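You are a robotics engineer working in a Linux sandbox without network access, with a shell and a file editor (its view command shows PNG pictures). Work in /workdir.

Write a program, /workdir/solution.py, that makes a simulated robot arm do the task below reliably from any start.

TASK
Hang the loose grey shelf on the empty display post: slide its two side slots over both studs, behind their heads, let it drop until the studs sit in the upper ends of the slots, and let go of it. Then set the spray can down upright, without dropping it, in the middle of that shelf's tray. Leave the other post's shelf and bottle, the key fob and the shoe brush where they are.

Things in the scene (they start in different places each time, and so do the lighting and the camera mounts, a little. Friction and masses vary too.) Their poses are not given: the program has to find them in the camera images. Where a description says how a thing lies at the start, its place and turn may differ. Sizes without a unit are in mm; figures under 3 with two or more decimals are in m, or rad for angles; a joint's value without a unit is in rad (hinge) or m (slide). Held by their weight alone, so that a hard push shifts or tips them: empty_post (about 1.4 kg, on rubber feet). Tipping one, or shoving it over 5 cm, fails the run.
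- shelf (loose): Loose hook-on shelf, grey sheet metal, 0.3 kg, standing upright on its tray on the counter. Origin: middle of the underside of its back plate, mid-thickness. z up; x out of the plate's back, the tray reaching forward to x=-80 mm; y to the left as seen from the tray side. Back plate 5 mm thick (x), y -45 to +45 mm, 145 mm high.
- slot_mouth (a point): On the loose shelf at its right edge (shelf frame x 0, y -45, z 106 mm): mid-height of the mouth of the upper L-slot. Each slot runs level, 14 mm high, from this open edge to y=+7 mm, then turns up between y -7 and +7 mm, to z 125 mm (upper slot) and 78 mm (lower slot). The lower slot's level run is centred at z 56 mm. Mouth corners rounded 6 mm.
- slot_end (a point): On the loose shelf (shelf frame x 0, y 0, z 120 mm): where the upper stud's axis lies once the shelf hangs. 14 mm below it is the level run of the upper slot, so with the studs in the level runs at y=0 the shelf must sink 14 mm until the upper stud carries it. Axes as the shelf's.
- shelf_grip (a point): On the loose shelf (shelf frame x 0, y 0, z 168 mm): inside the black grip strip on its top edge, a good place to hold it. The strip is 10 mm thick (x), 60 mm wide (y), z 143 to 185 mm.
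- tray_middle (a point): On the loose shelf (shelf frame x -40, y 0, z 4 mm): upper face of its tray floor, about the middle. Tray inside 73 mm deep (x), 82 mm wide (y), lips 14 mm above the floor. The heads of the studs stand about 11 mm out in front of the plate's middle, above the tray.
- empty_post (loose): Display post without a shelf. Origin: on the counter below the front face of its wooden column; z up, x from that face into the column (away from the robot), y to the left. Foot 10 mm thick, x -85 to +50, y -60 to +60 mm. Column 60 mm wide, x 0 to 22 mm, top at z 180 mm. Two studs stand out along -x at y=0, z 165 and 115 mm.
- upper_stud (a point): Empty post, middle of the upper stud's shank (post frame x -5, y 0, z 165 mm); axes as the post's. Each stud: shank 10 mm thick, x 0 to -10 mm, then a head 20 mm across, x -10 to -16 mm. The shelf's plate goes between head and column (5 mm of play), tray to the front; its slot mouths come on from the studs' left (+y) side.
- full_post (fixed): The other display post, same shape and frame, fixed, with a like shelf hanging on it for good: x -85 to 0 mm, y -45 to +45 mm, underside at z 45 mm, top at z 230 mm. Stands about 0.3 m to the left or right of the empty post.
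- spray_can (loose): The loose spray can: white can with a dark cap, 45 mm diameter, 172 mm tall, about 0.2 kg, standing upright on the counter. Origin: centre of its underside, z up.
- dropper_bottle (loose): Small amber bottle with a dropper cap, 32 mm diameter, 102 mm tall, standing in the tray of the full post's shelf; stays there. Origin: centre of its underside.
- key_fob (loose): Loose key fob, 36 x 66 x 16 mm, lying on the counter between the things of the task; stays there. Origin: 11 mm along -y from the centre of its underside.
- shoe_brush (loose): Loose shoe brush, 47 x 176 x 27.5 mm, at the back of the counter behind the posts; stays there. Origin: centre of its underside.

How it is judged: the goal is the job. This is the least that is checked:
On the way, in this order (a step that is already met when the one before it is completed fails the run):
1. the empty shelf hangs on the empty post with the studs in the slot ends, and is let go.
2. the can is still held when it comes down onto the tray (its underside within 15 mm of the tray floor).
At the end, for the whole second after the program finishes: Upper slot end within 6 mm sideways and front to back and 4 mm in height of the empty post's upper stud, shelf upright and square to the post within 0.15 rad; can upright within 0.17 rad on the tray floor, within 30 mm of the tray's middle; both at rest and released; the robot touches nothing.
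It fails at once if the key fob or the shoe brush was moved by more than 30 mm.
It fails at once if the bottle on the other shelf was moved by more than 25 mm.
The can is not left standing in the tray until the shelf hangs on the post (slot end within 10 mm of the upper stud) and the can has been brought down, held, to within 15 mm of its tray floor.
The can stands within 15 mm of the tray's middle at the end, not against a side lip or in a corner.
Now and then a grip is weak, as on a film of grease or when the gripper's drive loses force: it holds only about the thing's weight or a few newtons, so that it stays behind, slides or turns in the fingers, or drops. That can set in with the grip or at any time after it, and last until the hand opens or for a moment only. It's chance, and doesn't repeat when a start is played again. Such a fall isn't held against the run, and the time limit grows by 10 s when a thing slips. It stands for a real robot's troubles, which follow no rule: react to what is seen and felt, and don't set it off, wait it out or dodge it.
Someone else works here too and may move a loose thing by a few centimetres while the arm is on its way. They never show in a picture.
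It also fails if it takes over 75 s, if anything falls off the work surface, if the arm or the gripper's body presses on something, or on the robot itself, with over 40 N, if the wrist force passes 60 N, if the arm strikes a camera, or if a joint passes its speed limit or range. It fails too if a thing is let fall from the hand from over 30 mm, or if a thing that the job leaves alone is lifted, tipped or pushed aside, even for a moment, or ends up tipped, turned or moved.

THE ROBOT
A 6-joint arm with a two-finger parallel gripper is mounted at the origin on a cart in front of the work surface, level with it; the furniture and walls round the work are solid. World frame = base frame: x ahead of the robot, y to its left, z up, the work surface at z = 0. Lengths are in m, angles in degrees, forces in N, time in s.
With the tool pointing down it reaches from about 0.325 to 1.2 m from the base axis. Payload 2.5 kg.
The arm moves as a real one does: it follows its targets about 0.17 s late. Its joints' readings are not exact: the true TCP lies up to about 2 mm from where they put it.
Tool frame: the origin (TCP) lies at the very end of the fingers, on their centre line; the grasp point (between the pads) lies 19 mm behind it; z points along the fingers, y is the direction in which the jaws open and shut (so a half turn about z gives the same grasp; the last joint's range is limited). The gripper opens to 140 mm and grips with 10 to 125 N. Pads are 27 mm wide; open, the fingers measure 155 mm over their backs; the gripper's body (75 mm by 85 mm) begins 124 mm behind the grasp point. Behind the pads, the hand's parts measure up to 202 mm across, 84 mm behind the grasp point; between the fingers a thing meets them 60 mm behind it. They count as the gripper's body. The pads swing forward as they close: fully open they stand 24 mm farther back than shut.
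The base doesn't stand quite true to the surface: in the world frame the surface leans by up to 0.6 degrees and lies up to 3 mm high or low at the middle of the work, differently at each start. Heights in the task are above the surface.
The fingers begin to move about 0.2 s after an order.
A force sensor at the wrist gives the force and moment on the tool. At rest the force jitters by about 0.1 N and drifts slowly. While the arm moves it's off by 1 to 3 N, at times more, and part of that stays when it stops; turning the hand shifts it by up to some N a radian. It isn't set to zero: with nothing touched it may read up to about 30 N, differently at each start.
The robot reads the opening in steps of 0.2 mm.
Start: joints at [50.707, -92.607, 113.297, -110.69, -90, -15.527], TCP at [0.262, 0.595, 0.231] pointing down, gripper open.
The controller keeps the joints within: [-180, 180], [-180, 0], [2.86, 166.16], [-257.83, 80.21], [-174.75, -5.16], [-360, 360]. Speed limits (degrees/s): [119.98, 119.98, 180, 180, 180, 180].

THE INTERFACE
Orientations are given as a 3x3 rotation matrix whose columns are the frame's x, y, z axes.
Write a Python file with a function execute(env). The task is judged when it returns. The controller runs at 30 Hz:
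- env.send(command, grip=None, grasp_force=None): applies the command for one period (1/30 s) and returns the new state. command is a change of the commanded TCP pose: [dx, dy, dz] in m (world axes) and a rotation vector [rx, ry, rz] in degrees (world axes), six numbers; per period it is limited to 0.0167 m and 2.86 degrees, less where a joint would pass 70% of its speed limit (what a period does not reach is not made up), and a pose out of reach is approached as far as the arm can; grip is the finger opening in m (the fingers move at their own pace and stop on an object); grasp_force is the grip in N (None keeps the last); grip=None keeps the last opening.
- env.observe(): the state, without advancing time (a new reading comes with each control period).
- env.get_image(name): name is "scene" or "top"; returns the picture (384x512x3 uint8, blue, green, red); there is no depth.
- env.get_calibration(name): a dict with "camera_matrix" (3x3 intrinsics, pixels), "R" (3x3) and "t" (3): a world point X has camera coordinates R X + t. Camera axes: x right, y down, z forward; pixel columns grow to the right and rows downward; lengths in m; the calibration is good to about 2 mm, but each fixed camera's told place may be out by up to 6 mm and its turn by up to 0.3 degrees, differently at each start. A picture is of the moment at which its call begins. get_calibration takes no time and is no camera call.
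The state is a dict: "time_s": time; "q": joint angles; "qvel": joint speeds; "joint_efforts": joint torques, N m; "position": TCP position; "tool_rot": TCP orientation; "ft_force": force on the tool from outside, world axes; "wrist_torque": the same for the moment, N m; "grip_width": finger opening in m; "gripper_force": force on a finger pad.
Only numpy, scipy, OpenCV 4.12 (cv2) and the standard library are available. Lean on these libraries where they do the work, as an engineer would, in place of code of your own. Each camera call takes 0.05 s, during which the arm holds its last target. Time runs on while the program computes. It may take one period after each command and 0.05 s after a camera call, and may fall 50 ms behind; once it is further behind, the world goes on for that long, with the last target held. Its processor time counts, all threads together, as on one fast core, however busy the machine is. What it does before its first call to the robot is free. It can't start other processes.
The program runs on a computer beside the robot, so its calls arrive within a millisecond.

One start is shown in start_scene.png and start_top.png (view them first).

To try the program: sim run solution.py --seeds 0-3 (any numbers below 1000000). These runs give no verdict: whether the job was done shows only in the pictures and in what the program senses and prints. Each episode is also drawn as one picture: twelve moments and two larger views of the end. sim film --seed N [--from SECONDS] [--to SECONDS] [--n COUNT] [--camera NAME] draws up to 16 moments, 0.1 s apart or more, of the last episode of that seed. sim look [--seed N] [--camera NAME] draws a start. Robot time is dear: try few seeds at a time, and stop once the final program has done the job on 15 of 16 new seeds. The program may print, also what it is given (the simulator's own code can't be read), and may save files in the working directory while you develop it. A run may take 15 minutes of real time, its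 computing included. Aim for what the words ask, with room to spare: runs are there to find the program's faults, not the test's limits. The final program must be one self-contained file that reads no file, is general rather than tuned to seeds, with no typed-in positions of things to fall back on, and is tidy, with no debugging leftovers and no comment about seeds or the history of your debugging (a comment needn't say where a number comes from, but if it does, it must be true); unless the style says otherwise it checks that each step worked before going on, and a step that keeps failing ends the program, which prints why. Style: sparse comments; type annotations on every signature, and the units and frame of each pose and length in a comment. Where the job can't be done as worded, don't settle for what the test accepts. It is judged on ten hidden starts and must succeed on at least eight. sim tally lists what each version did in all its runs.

View /workdir/start_scene.png

View /workdir/start_top.png

```bash
cd /workdir; ls -la; sim --help; sim run --help; sim look --help; sim film --help; nproc; python3 -c "import matplotlib"
```

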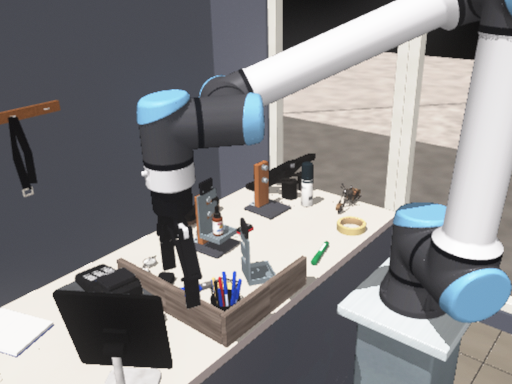

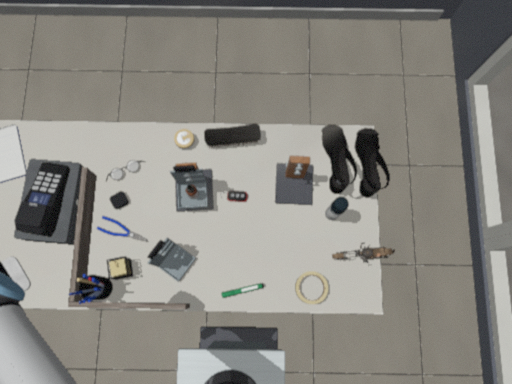

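```text
total 524
drwxr-xr-x  3 agent agent   4096 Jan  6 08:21 .
drwxr-xr-x 23 root  root    4096 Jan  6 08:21 ..
drwxr-xr-x  2 agent agent   4096 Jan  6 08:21 pics
-rw-r--r--  1 agent agent 231528 Jan  1  1970 start_scene.png
-rw-r--r--  1 agent agent 288087 Jan  1  1970 start_top.png
usage: sim [-h] {run,look,film,tally} ...

positional arguments:
  {run,look,film,tally}

options:
  -h, --help            show this help message and exit
usage: sim run [-h] [--seeds SEEDS] [--film] program

positional arguments:
  program

options:
  -h, --help     show this help message and exit
  --seeds SEEDS
  --film
usage: sim look [-h] [--seed SEED] [--camera CAMERA]

options:
  -h, --help       show this help message and exit
  --seed SEED
  --camera CAMERA
usage: sim film [-h] [--seed SEED] [--from START] [--to STOP] [--n N]
                [--camera CAMERA]

options:
  -h, --help       show this help message and exit
  --seed SEED
  --from START
  --to STOP
  --n N
  --camera CAMERA
4
Traceback (most recent call last):
  File "<string>", line 1, in <module>
    import matplotlib
ModuleNotFoundError: No module named 'matplotlib'
```

```bash
cd /workdir; mkdir -p data; cat > grab.py <<'E'
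import numpy as np, cv2, pickle, os, time
def execute(env):
    s=env.observe()
    d={'s':s}
    for n in ('scene','top'):
        d[n]=env.get_image(n); d[n+'_cal']=env.get_calibration(n)
    d['top2']=env.get_image('top')
    k=len(os.listdir('/workdir/data'))
    pickle.dump(d,open(f'/workdir/data/s{k}.pkl','wb'))
    print(k,s,d['scene_cal'],d['top_cal'])
E
time sim run grab.py --seeds 0-1; ls data pics; sim look --seed 2; ls -la pics; sim tally
```

```text
seed 0: ran (1.45 s)
  peaks (forces smoothed over 0.04 s; joint_speed as a share of its limit): {'wrist_N': 0.03, 'joint_speed': 0.0}
  printed:
    1 {'time_s': 0.0, 'q': array([  50.7055781 ,  -92.60782278,  113.29894241, -110.68926491,
            -90.00025963,  -15.53025082]), 'qvel': array([ 0.0550192 , -0.01993126, -0.0964582 , -0.04579394, -0.0657972 ,
           -0.01057124]), 'joint_efforts': array([ 1.45316406e-03, -4.04294471e+01, -4.46365872e+01, -4.27293958e+00,
           -2.26101803e-02,  8.43046928e-03]), 'position': array([0.26196071, 0.59486335, 0.23119393]), 'tool_rot': array([[ 4.02973063e-01,  9.15211839e-01, -1.69937928e-05],
           [ 9.15211839e-01, -4.02973063e-01, -2.79216929e-05],
           [-3.24023046e-05, -4.30123029e-06, -9.99999999e-01]]), 'ft_force': array([  3.8981582 ,   7.57618475, -12.69546265]), 'wrist_torque': array([ 0.18134113, -0.22659382, -0.07871394]), 'gripper_force': 0.0, 'grip_width': 0.13991900000000002} {'camera_matrix': array([[508.72893582,   0.        , 258.09397396],
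           [  0.        , 508.72893582, 186.98397302],
           [  0.        ,   0.        ,   1.        ]]), 'R': array([[-0.79128908, -0.61082979, -0.02735967],
           [-0.23519148,  0.34536825, -0.90851843],
           [ 0.56439929, -0.71246595, -0.41694809]]), 't': array([0.40421179, 0.26355973, 1.38068967])} {'camera_matrix': array([[452.06877776,   0.        , 253.57238885],
           [  0.        , 452.06877776, 193.82495462],
           [  0.        ,   0.        ,   1.        ]]), 'R': array([[-0.0044971 , -0.99997967, -0.00452151],
           [-0.97885483,  0.0053267 , -0.2044868 ],
           [ 0.20450672,  0.00350631, -0.97885888]]), 't': array([-0.04137019,  0.61433892,  1.3123356 ])}
seed 1: ran (1.45 s)
  peaks (forces smoothed over 0.04 s; joint_speed as a share of its limit): {'wrist_N': 0.03, 'joint_speed': 0.0}
  printed:
    0 {'time_s': 0.0, 'q': array([  50.707014  ,  -92.60649809,  113.29694221, -110.69070855,
            -89.99984677,  -15.52642537]), 'qvel': array([-0.02955444,  0.01086296, -0.10528062, -0.00275835,  0.05359045,
            0.10319209]), 'joint_efforts': array([-4.18619971e-01, -3.96647429e+01, -4.47989500e+01, -4.29317459e+00,
           -4.87748911e-03,  1.94827317e-02]), 'position': array([0.26196271, 0.59489468, 0.23120531]), 'tool_rot': array([[ 4.03011232e-01,  9.15195032e-01,  8.52985369e-07],
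           [ 9.15195032e-01, -4.03011232e-01,  5.26543272e-06],
           [ 5.16266055e-06, -1.34138055e-06, -1.00000000e+00]]), 'ft_force': array([ 1.15140565, -7.16276084, -3.27208227]), 'wrist_torque': array([-0.07025708,  0.03488622, -0.08945009]), 'gripper_force': 0.0, 'grip_width': 0.13991900000000002} {'camera_matrix': array([[508.72893582,   0.        , 258.09397396],
           [  0.        , 508.72893582, 186.98397302],
           [  0.        ,   0.        ,   1.        ]]), 'R': array([[-0.77264512, -0.63483502,  0.00200382],
           [-0.26695074,  0.32203342, -0.9083126 ],
           [ 0.57598335, -0.70233822, -0.41828723]]), 't': array([0.44723036, 0.27624161, 1.37829601])} {'camera_matrix': array([[452.06877776,   0.        , 253.57238885],
           [  0.        , 452.06877776, 193.82495462],
           [  0.        ,   0.        ,   1.        ]]), 'R': array([[-0.01897672, -0.99981184,  0.00402196],
           [-0.98482765,  0.01799799, -0.17259945],
           [ 0.17249459, -0.00723631, -0.98498388]]), 't': array([-0.05043049,  0.58209303,  1.32391459])}
2 run
data:
s0.pkl
s1.pkl

pics:
picture: /workdir/pics/look_1.png
total 244
drwxr-xr-x 2 agent agent   4096 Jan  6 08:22 .
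drwxr-xr-x 4 agent agent   4096 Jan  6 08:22 ..
-rw-r--r-- 1 agent agent 239497 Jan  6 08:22 look_1.png
version 1, grab.py: 2 runs, on seeds 0-1; peak wrist force 0 N, highest fall 0 mm, largest shift of a thing to be left alone 0 mm
The program as it stands hasn't run.

real	0m7.885s
user	0m0.027s
sys	0m0.008s
```

```bash
cd /workdir; rm data/*; cat > grab.py <<'E'
import numpy as np, cv2, pickle, os, time
def execute(env):
    s=env.observe()
    d={'s':s}
    for n in ('scene','top'):
        d[n]=env.get_image(n); d[n+'_cal']=env.get_calibration(n)
    d['top2']=env.get_image('top')
    d['scene2']=env.get_image('scene')
    k=time.time_ns()
    pickle.dump(d,open(f'/workdir/data/s{k}.pkl','wb'))
    print(k)
E
sim run grab.py --seeds 0-7 | tee log.txt| grep -v peaks; cat > ren.py <<'E'
import re,os
t=open('log.txt').read()
for s,k in re.findall(r'seed (\d+):.*?printed:\s+(\d+)',t,re.S): os.rename(f'data/s{k}.pkl',f'data/{s}.pkl')
E
python3 ren.py; python3 -c "
import pickle,cv2,numpy as np
D=[pickle.load(open(f'data/{i}.pkl','rb')) for i in range(8)]
for n,(x0,x1,y0,y1) in (('top',(110,410,100,325)),('scene',(110,410,120,345))):
  for h in (0,1):
    ims=[cv2.resize(d[n][y0:y1,x0:x1],None,fx=3,fy=3,interpolation=cv2.INTER_CUBIC) for d in D[4*h:4*h+4]]
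    cv2.imwrite(f'pics/{n}{h}.png',np.vstack([np.hstack(ims[:2]),np.hstack(ims[2:])]))
for d in D:
  print([(-d[n+'_cal']['R'].T@d[n+'_cal']['t']).round(3) for n in ('top','scene')], (d['top'].astype(float)-d['top2']).std())
"
```

View /workdir/pics/top0.png

View /workdir/pics/scene0.png

View /workdir/pics/top1.png

View /workdir/pics/scene1.png

```text
seed 0: ran (1.5 s)
  printed:
    1799223764687510737
seed 1: ran (1.5 s)
  printed:
    1799223764641151082
seed 2: ran (1.5 s)
  printed:
    1799223766740603328
seed 3: ran (1.5 s)
  printed:
    1799223767789282618
seed 4: ran (1.5 s)
  printed:
    1799223774493647863
seed 5: ran (1.5 s)
  printed:
    1799223774379226270
seed 6: ran (1.5 s)
  printed:
    1799223775625794657
seed 7: ran (1.5 s)
  printed:
    1799223777165444088
8 run
[array([ 0.333, -0.049,  1.41 ]), array([-0.397,  1.14 ,  0.826])] 2.5968611823790626
[array([ 0.344, -0.051,  1.405]), array([-0.375,  1.163,  0.827])] 2.6704776801590278
[array([ 0.316, -0.07 ,  1.431]), array([-0.404,  1.138,  0.831])] 2.652462960648583
[array([ 0.32 , -0.064,  1.422]), array([-0.401,  1.153,  0.821])] 2.6684003752781935
[array([ 0.343, -0.051,  1.404]), array([-0.381,  1.168,  0.848])] 2.897091969651628
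[array([ 0.309, -0.066,  1.429]), array([-0.391,  1.165,  0.828])] 2.892489068521149
[array([ 0.327, -0.075,  1.435]), array([-0.374,  1.171,  0.853])] 2.742482715424156
[array([ 0.327, -0.055,  1.4  ]), array([-0.415,  1.144,  0.82 ])] 2.9635394633522
```

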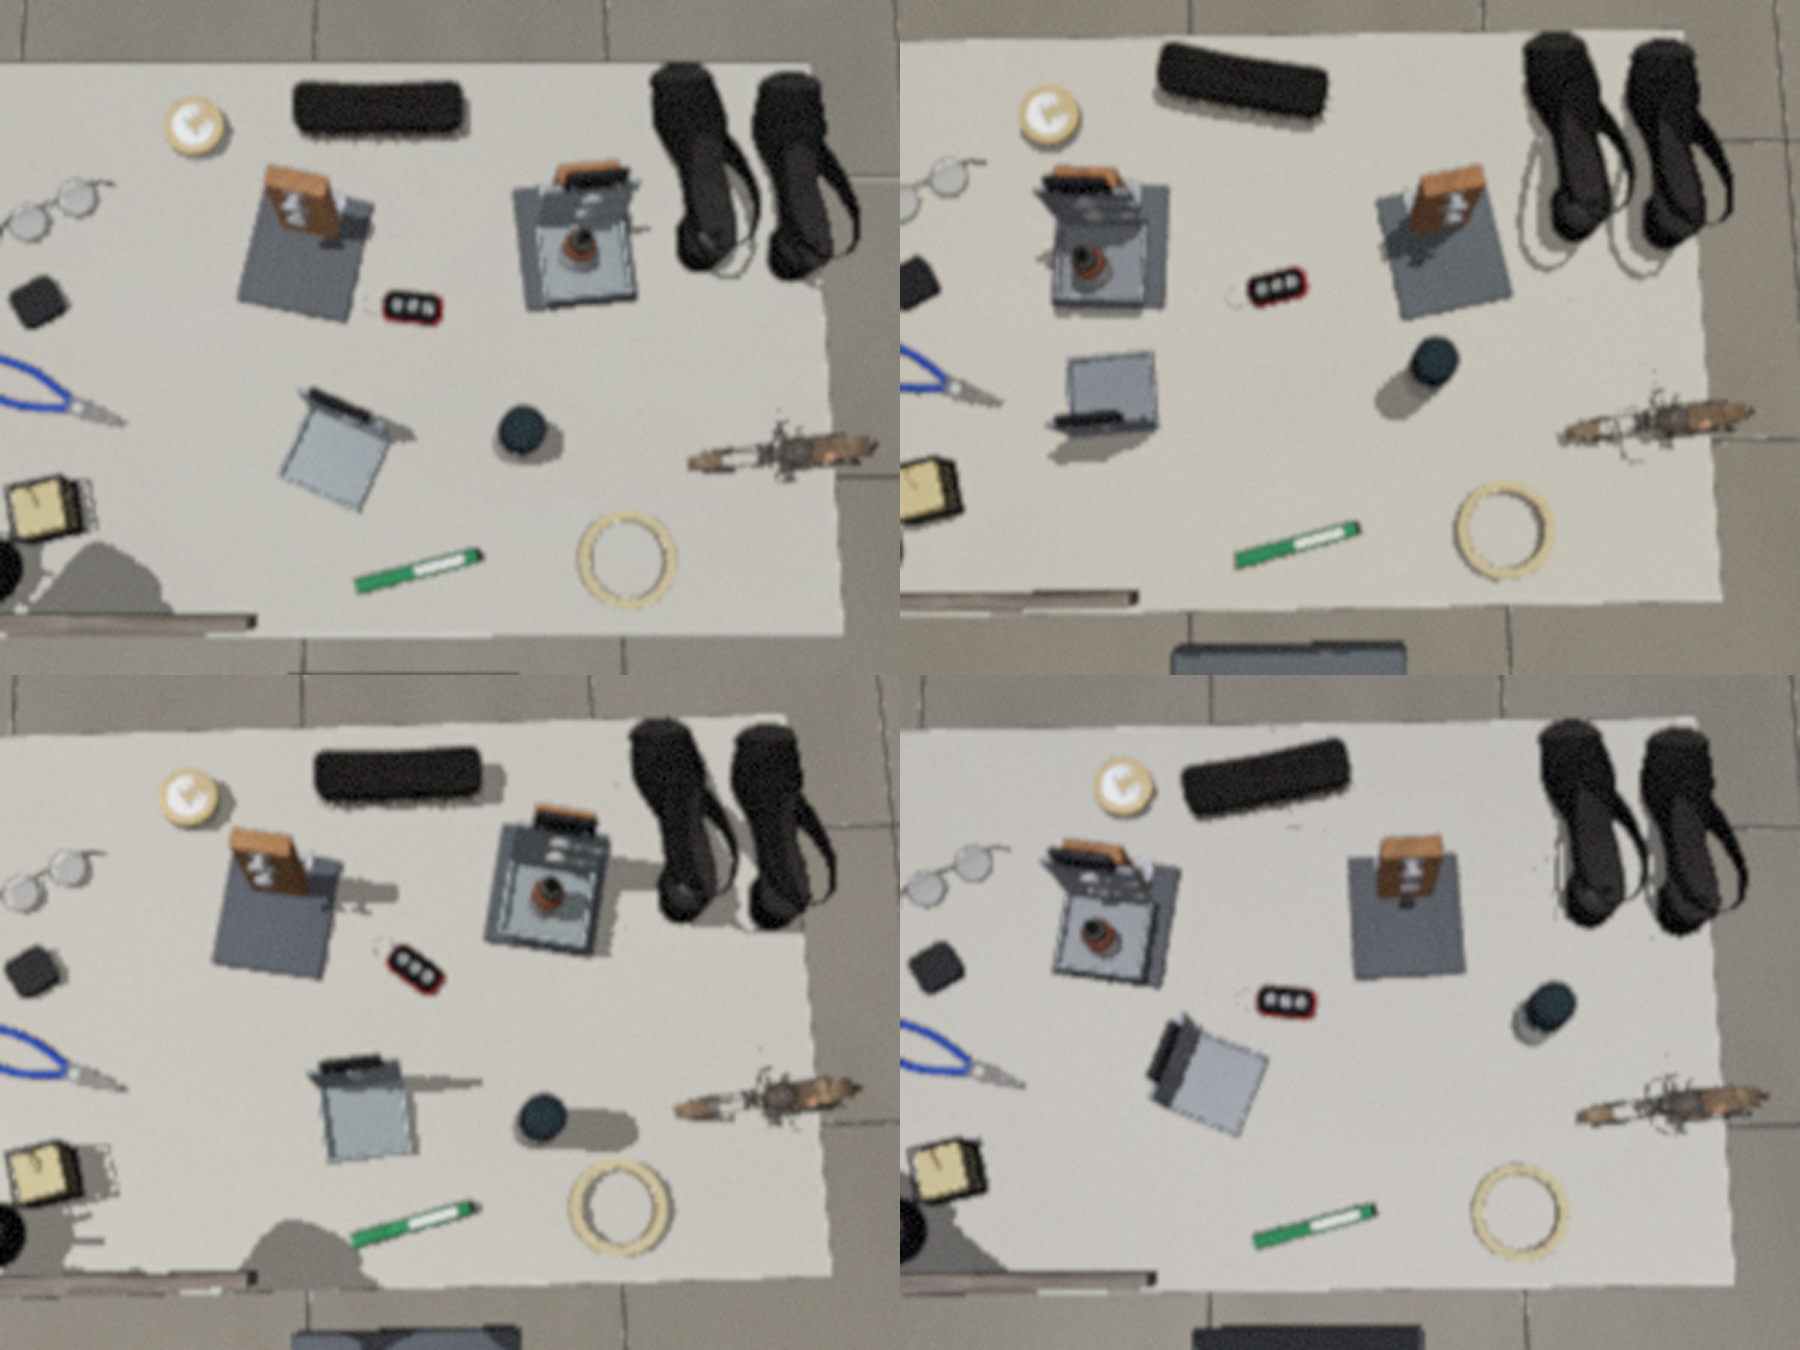

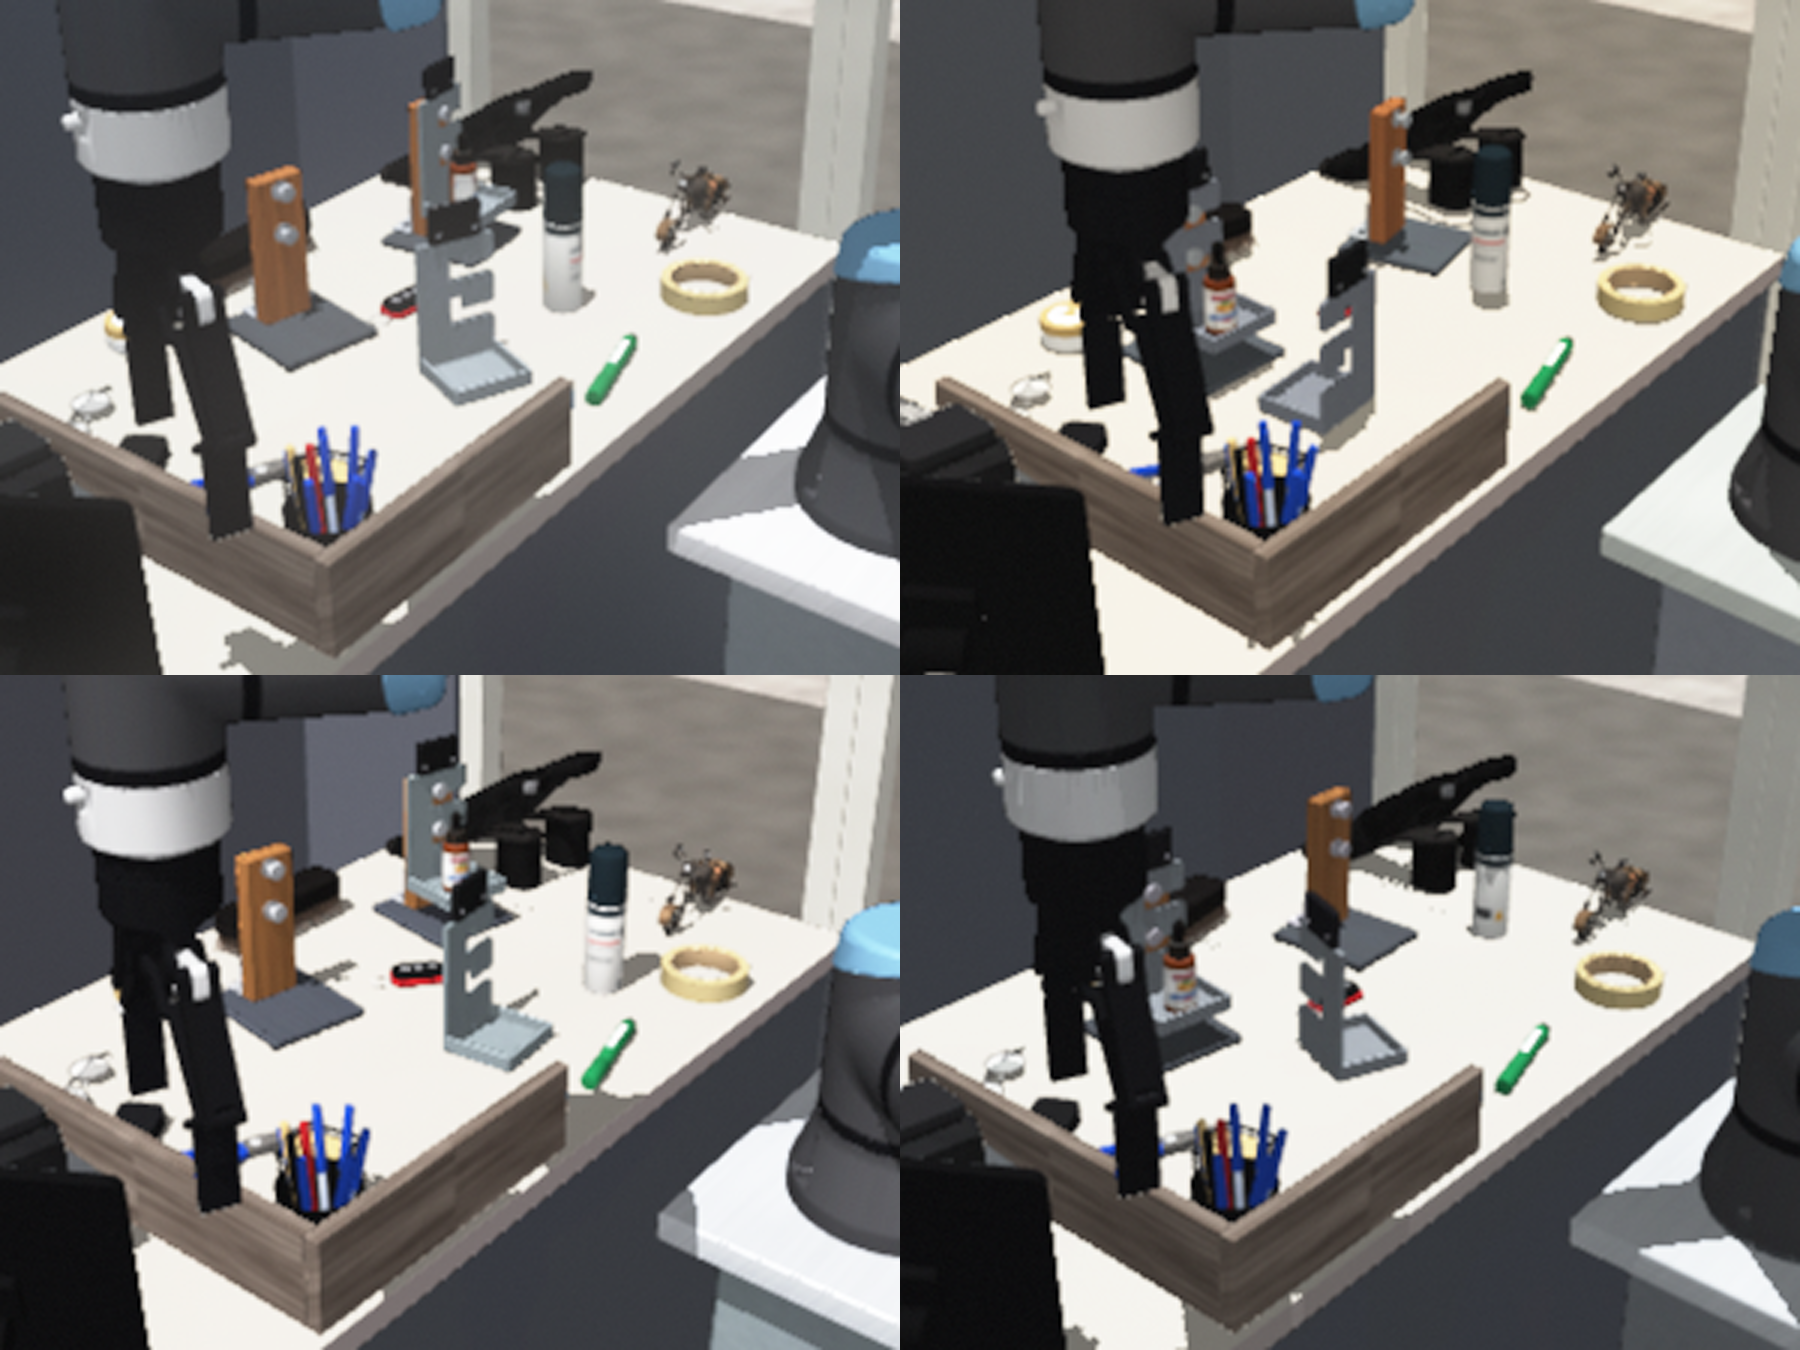

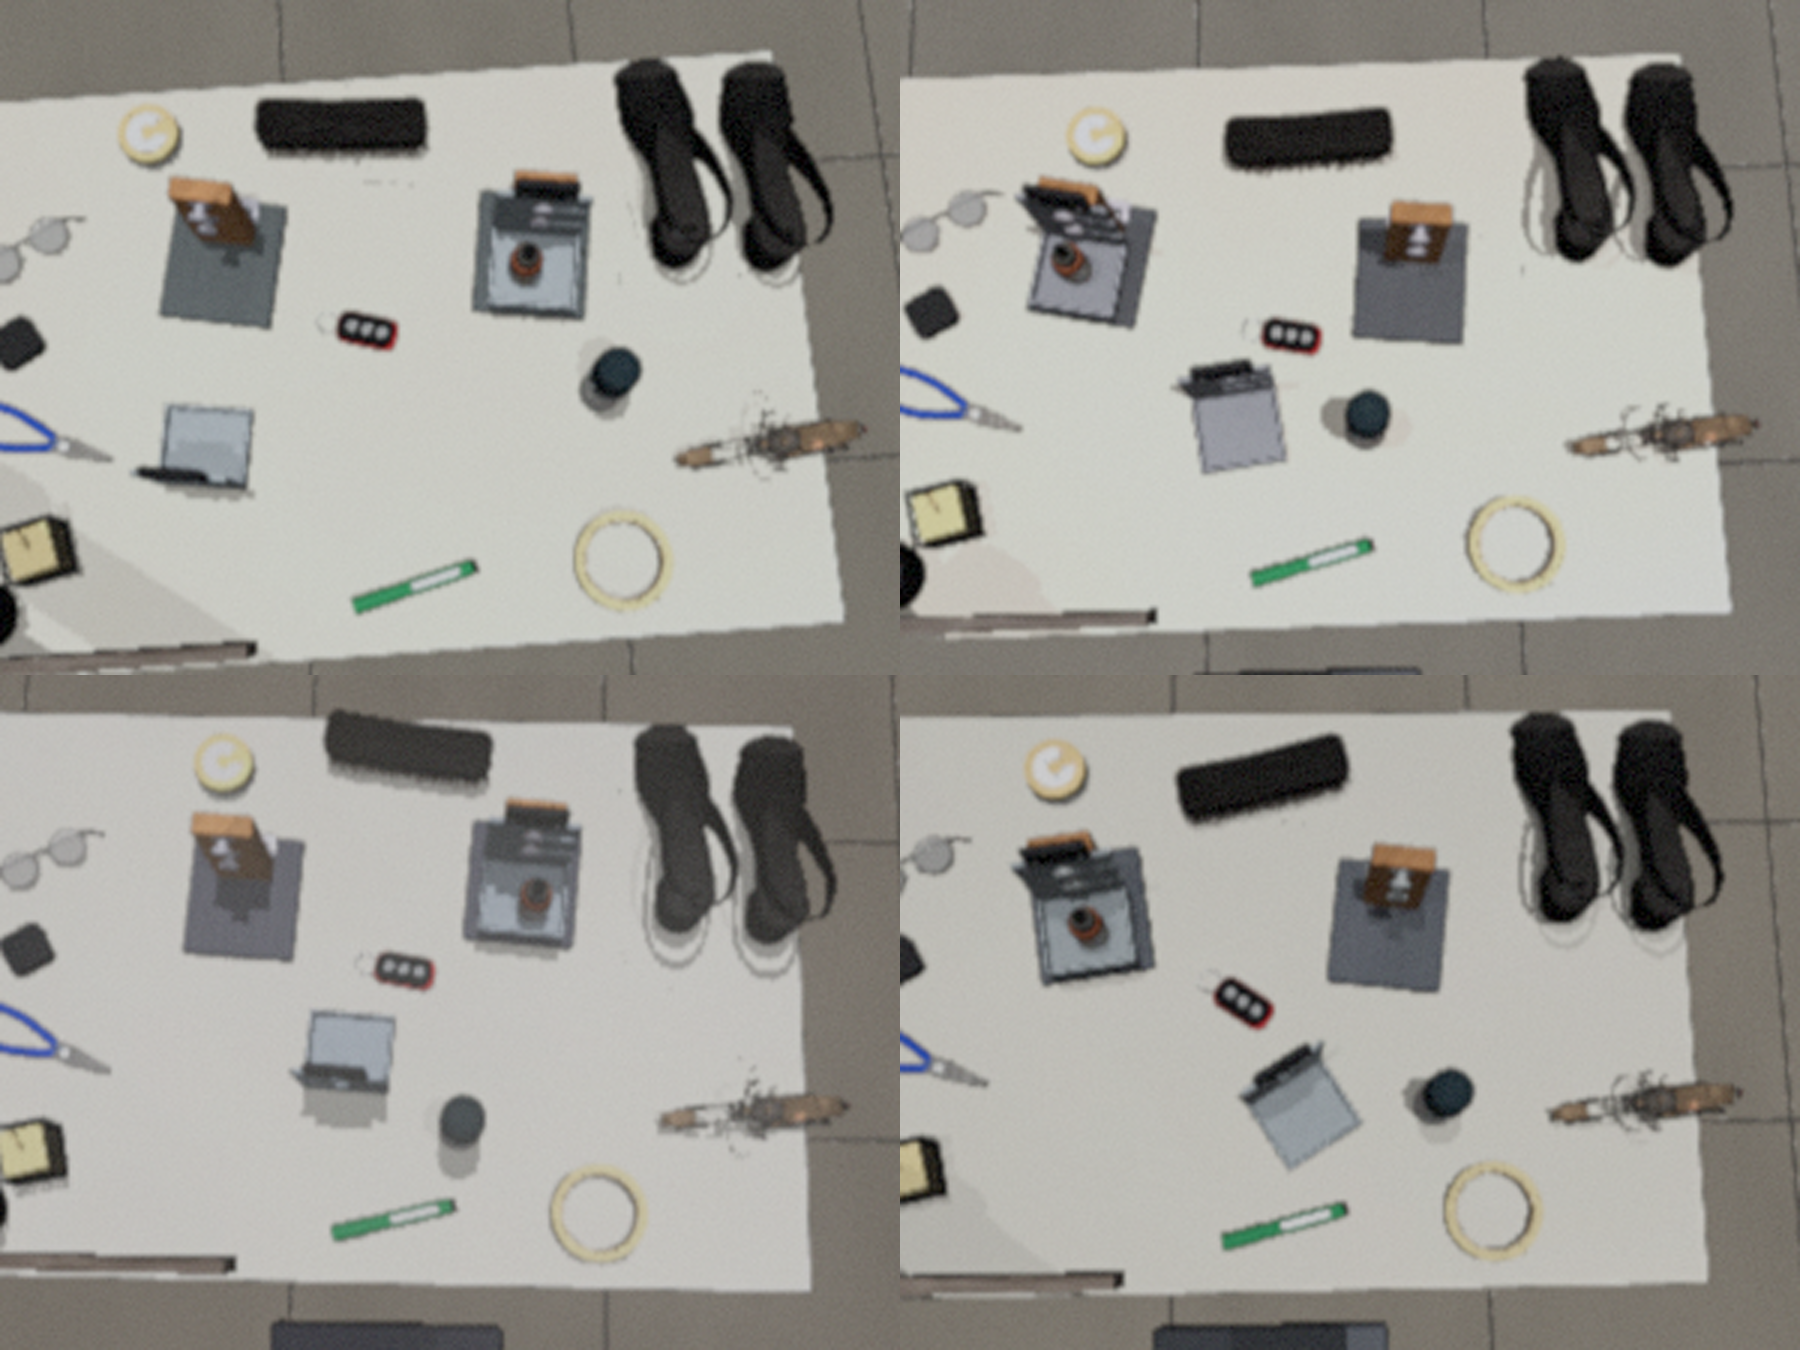

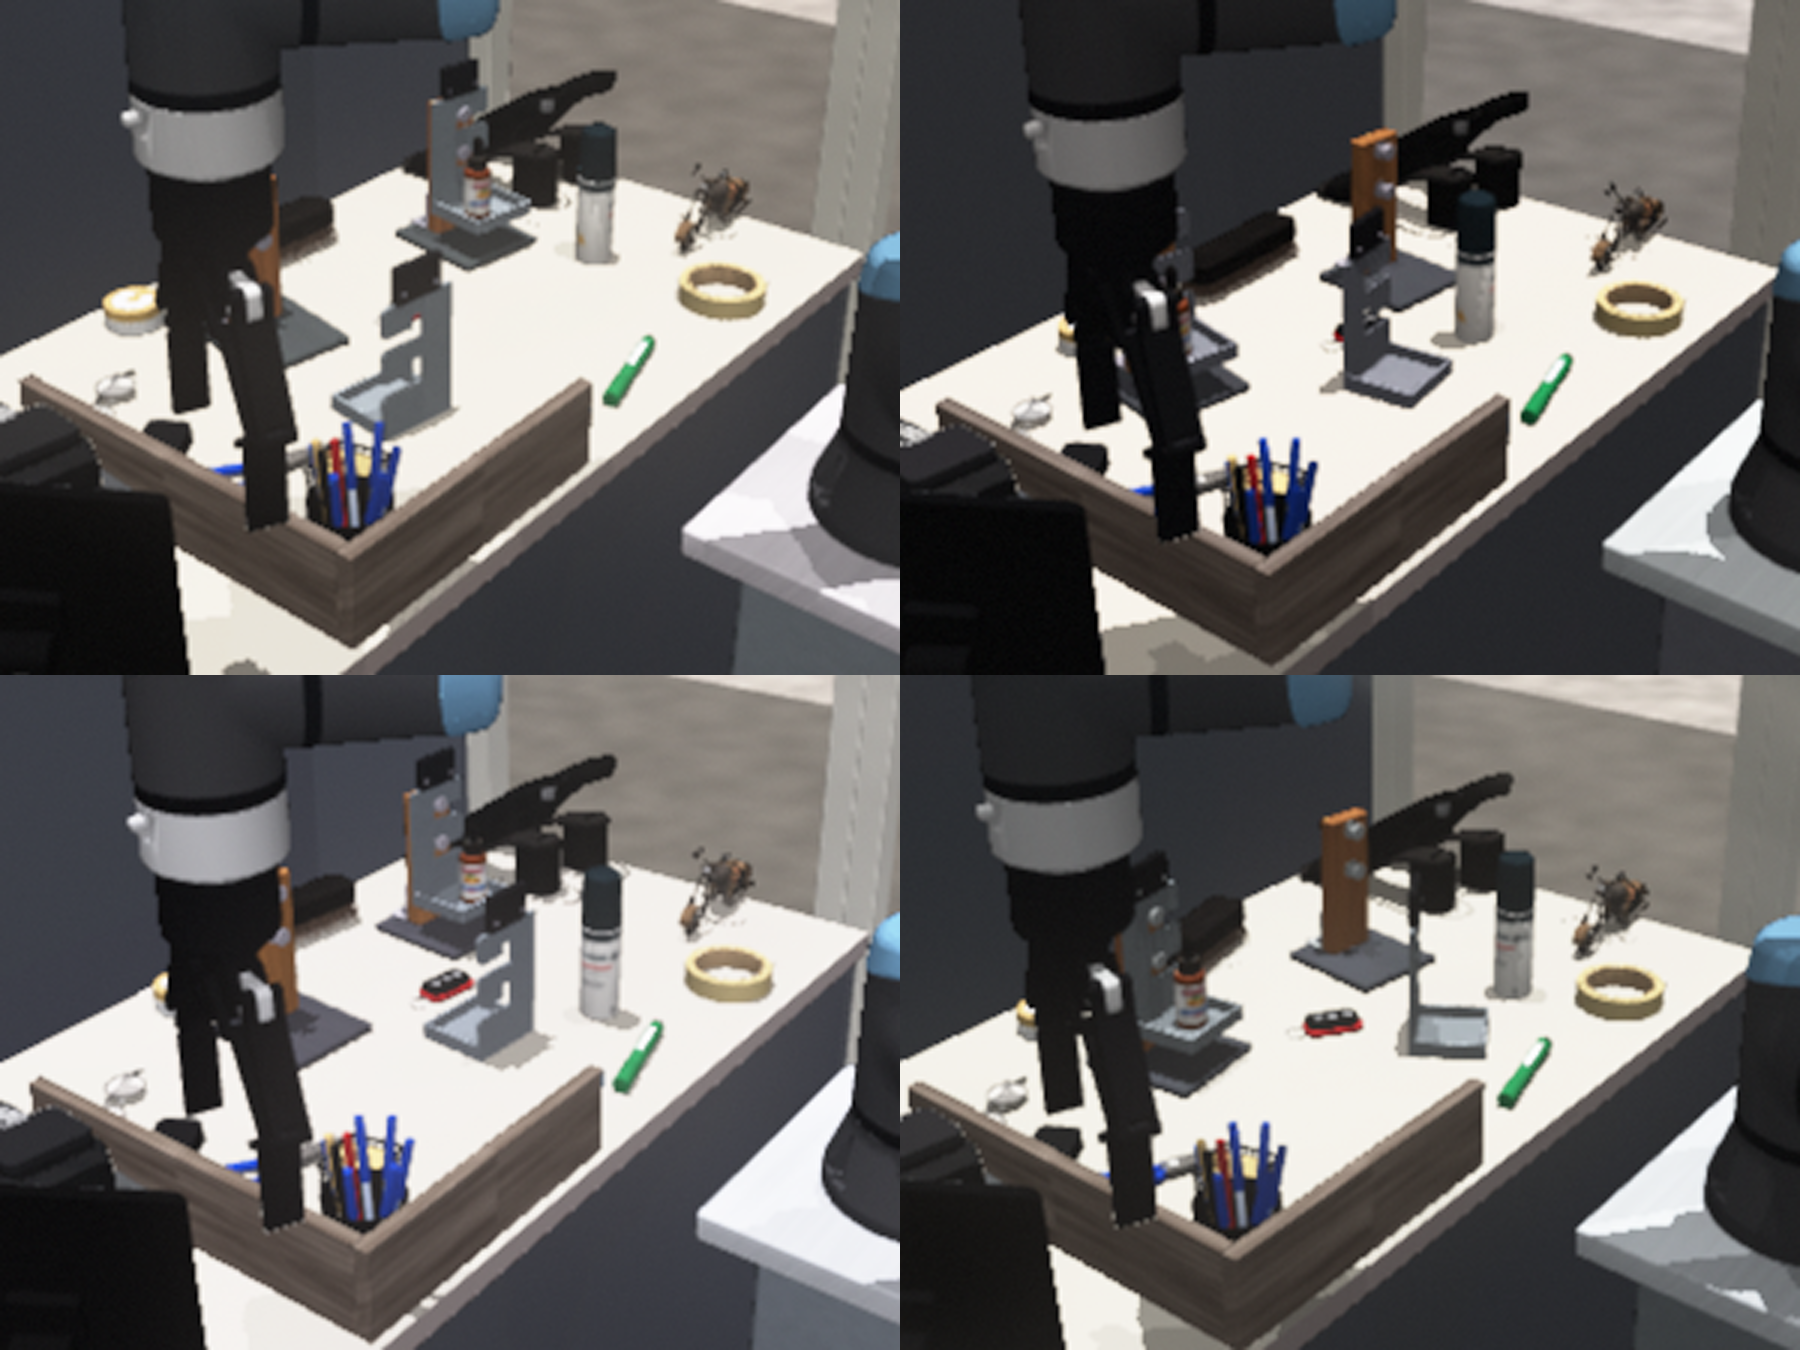

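```bash
cd /workdir; cat > col.py <<'E'
import pickle,cv2,numpy as np
D=[pickle.load(open(f'data/{i}.pkl','rb')) for i in range(8)]
P={0:dict(tray=(335,460),cap=(522,430),foot=(295,280),wtop=(298,180),wfront=(318,215),strip=(340,405),cnt=(420,380),shadow=(100,590)),
1:dict(tray=(1110,385),cap=(1435,360),foot=(1450,280),wtop=(1452,182),wfront=(1430,215),strip=(1090,420),cnt=(1280,400),shadow=(1395,400)),
2:dict(tray=(368,1125),cap=(542,1117),foot=(275,940),wtop=(262,841),wfront=(285,875),strip=(350,1067),cnt=(450,1040),shadow=(610,1130)),
3:dict(tray=(1220,1080),cap=(1552,1005),foot=(1410,945),wtop=(1410,846),wfront=(1387,880),strip=(1165,1050),cnt=(1400,1100),shadow=(930,1250)),
4:dict(tray=(205,430),cap=(616,370),foot=(220,295),wtop=(200,190),wfront=(228,222),strip=(175,475),cnt=(420,420),shadow=(150,620)),
5:dict(tray=(1240,430),cap=(1368,412),foot=(1410,305),wtop=(1420,212),wfront=(1440,245),strip=(1220,373),cnt=(1400,500),shadow=(1335,415)),
6:dict(tray=(350,1035),cap=(462,1118),foot=(240,940),wtop=(222,825),wfront=(245,860),strip=(335,1075),cnt=(520,1040),shadow=(345,1108)),
7:dict(tray=(1305,1120),cap=(1448,1092),foot=(1390,960),wtop=(1403,857),wfront=(1420,885),strip=(1283,1070),cnt=(1100,1100),shadow=(1418,1097))}
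for i,p in P.items():
    im=cv2.blur(D[i]['top'].astype(np.float32),(2,2))
    g=lambda q: im[100+(q[1]%675)//3,110+(q[0]%900)//3]
    w=g(p['cnt']); print(i,w,' '.join(f"{k}{(g(q)/w).round(2)}" for k,q in p.items() if k!='cnt'))
a=cv2.resize(D[0]['top'][145:280,180:330],None,fx=7,fy=7,interpolation=cv2.INTER_NEAREST)
b=cv2.resize(D[0]['scene'][130:265,180:315],None,fx=7,fy=7,interpolation=cv2.INTER_NEAREST)
cv2.imwrite('pics/z.png',np.hstack([a,b]))
E
python3 col.py
```

View /workdir/pics/z.png

```text
0 [184.25 190.5  192.75] tray[0.94 0.89 0.84] cap[0.33 0.29 0.22] foot[0.6  0.55 0.53] wtop[0.48 0.65 0.86] wfront[0.25 0.34 0.47] strip[0.23 0.21 0.2 ] shadow[0.61 0.61 0.61]
1 [181.5  191.   193.75] tray[0.78 0.71 0.68] cap[0.32 0.28 0.22] foot[0.58 0.53 0.5 ] wtop[0.41 0.57 0.78] wfront[0.2  0.26 0.38] strip[0.15 0.15 0.13] shadow[0.63 0.63 0.64]
2 [187.  194.5 197.5] tray[0.89 0.84 0.78] cap[0.33 0.28 0.21] foot[0.59 0.53 0.5 ] wtop[0.49 0.68 0.88] wfront[0.17 0.25 0.34] strip[0.15 0.13 0.13] shadow[0.61 0.62 0.62]
3 [190.75 195.25 197.25] tray[0.9  0.84 0.81] cap[0.33 0.29 0.23] foot[0.55 0.51 0.48] wtop[0.42 0.59 0.76] wfront[0.21 0.29 0.38] strip[0.23 0.2  0.2 ] shadow[0.52 0.52 0.52]
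4 [195.5  202.   202.25] tray[0.91 0.85 0.81] cap[0.31 0.26 0.19] foot[0.53 0.5  0.47] wtop[0.52 0.71 0.93] wfront[0.17 0.25 0.34] strip[0.22 0.2  0.2 ] shadow[0.91 0.91 0.92]
5 [200.25 206.5  204.25] tray[0.81 0.74 0.74] cap[0.32 0.29 0.22] foot[0.51 0.47 0.47] wtop[0.41 0.59 0.81] wfront[0.14 0.21 0.29] strip[0.17 0.15 0.15] shadow[0.64 0.65 0.67]
6 [190.   193.75 195.5 ] tray[0.93 0.86 0.82] cap[0.46 0.43 0.4 ] foot[0.62 0.57 0.56] wtop[0.58 0.75 0.94] wfront[0.36 0.4  0.46] strip[0.41 0.41 0.39] shadow[0.77 0.77 0.77]
7 [183.5  190.25 190.75] tray[0.87 0.82 0.77] cap[0.3  0.25 0.18] foot[0.53 0.48 0.45] wtop[0.44 0.61 0.83] wfront[0.13 0.2  0.28] strip[0.16 0.14 0.14] shadow[0.51 0.52 0.52]
```

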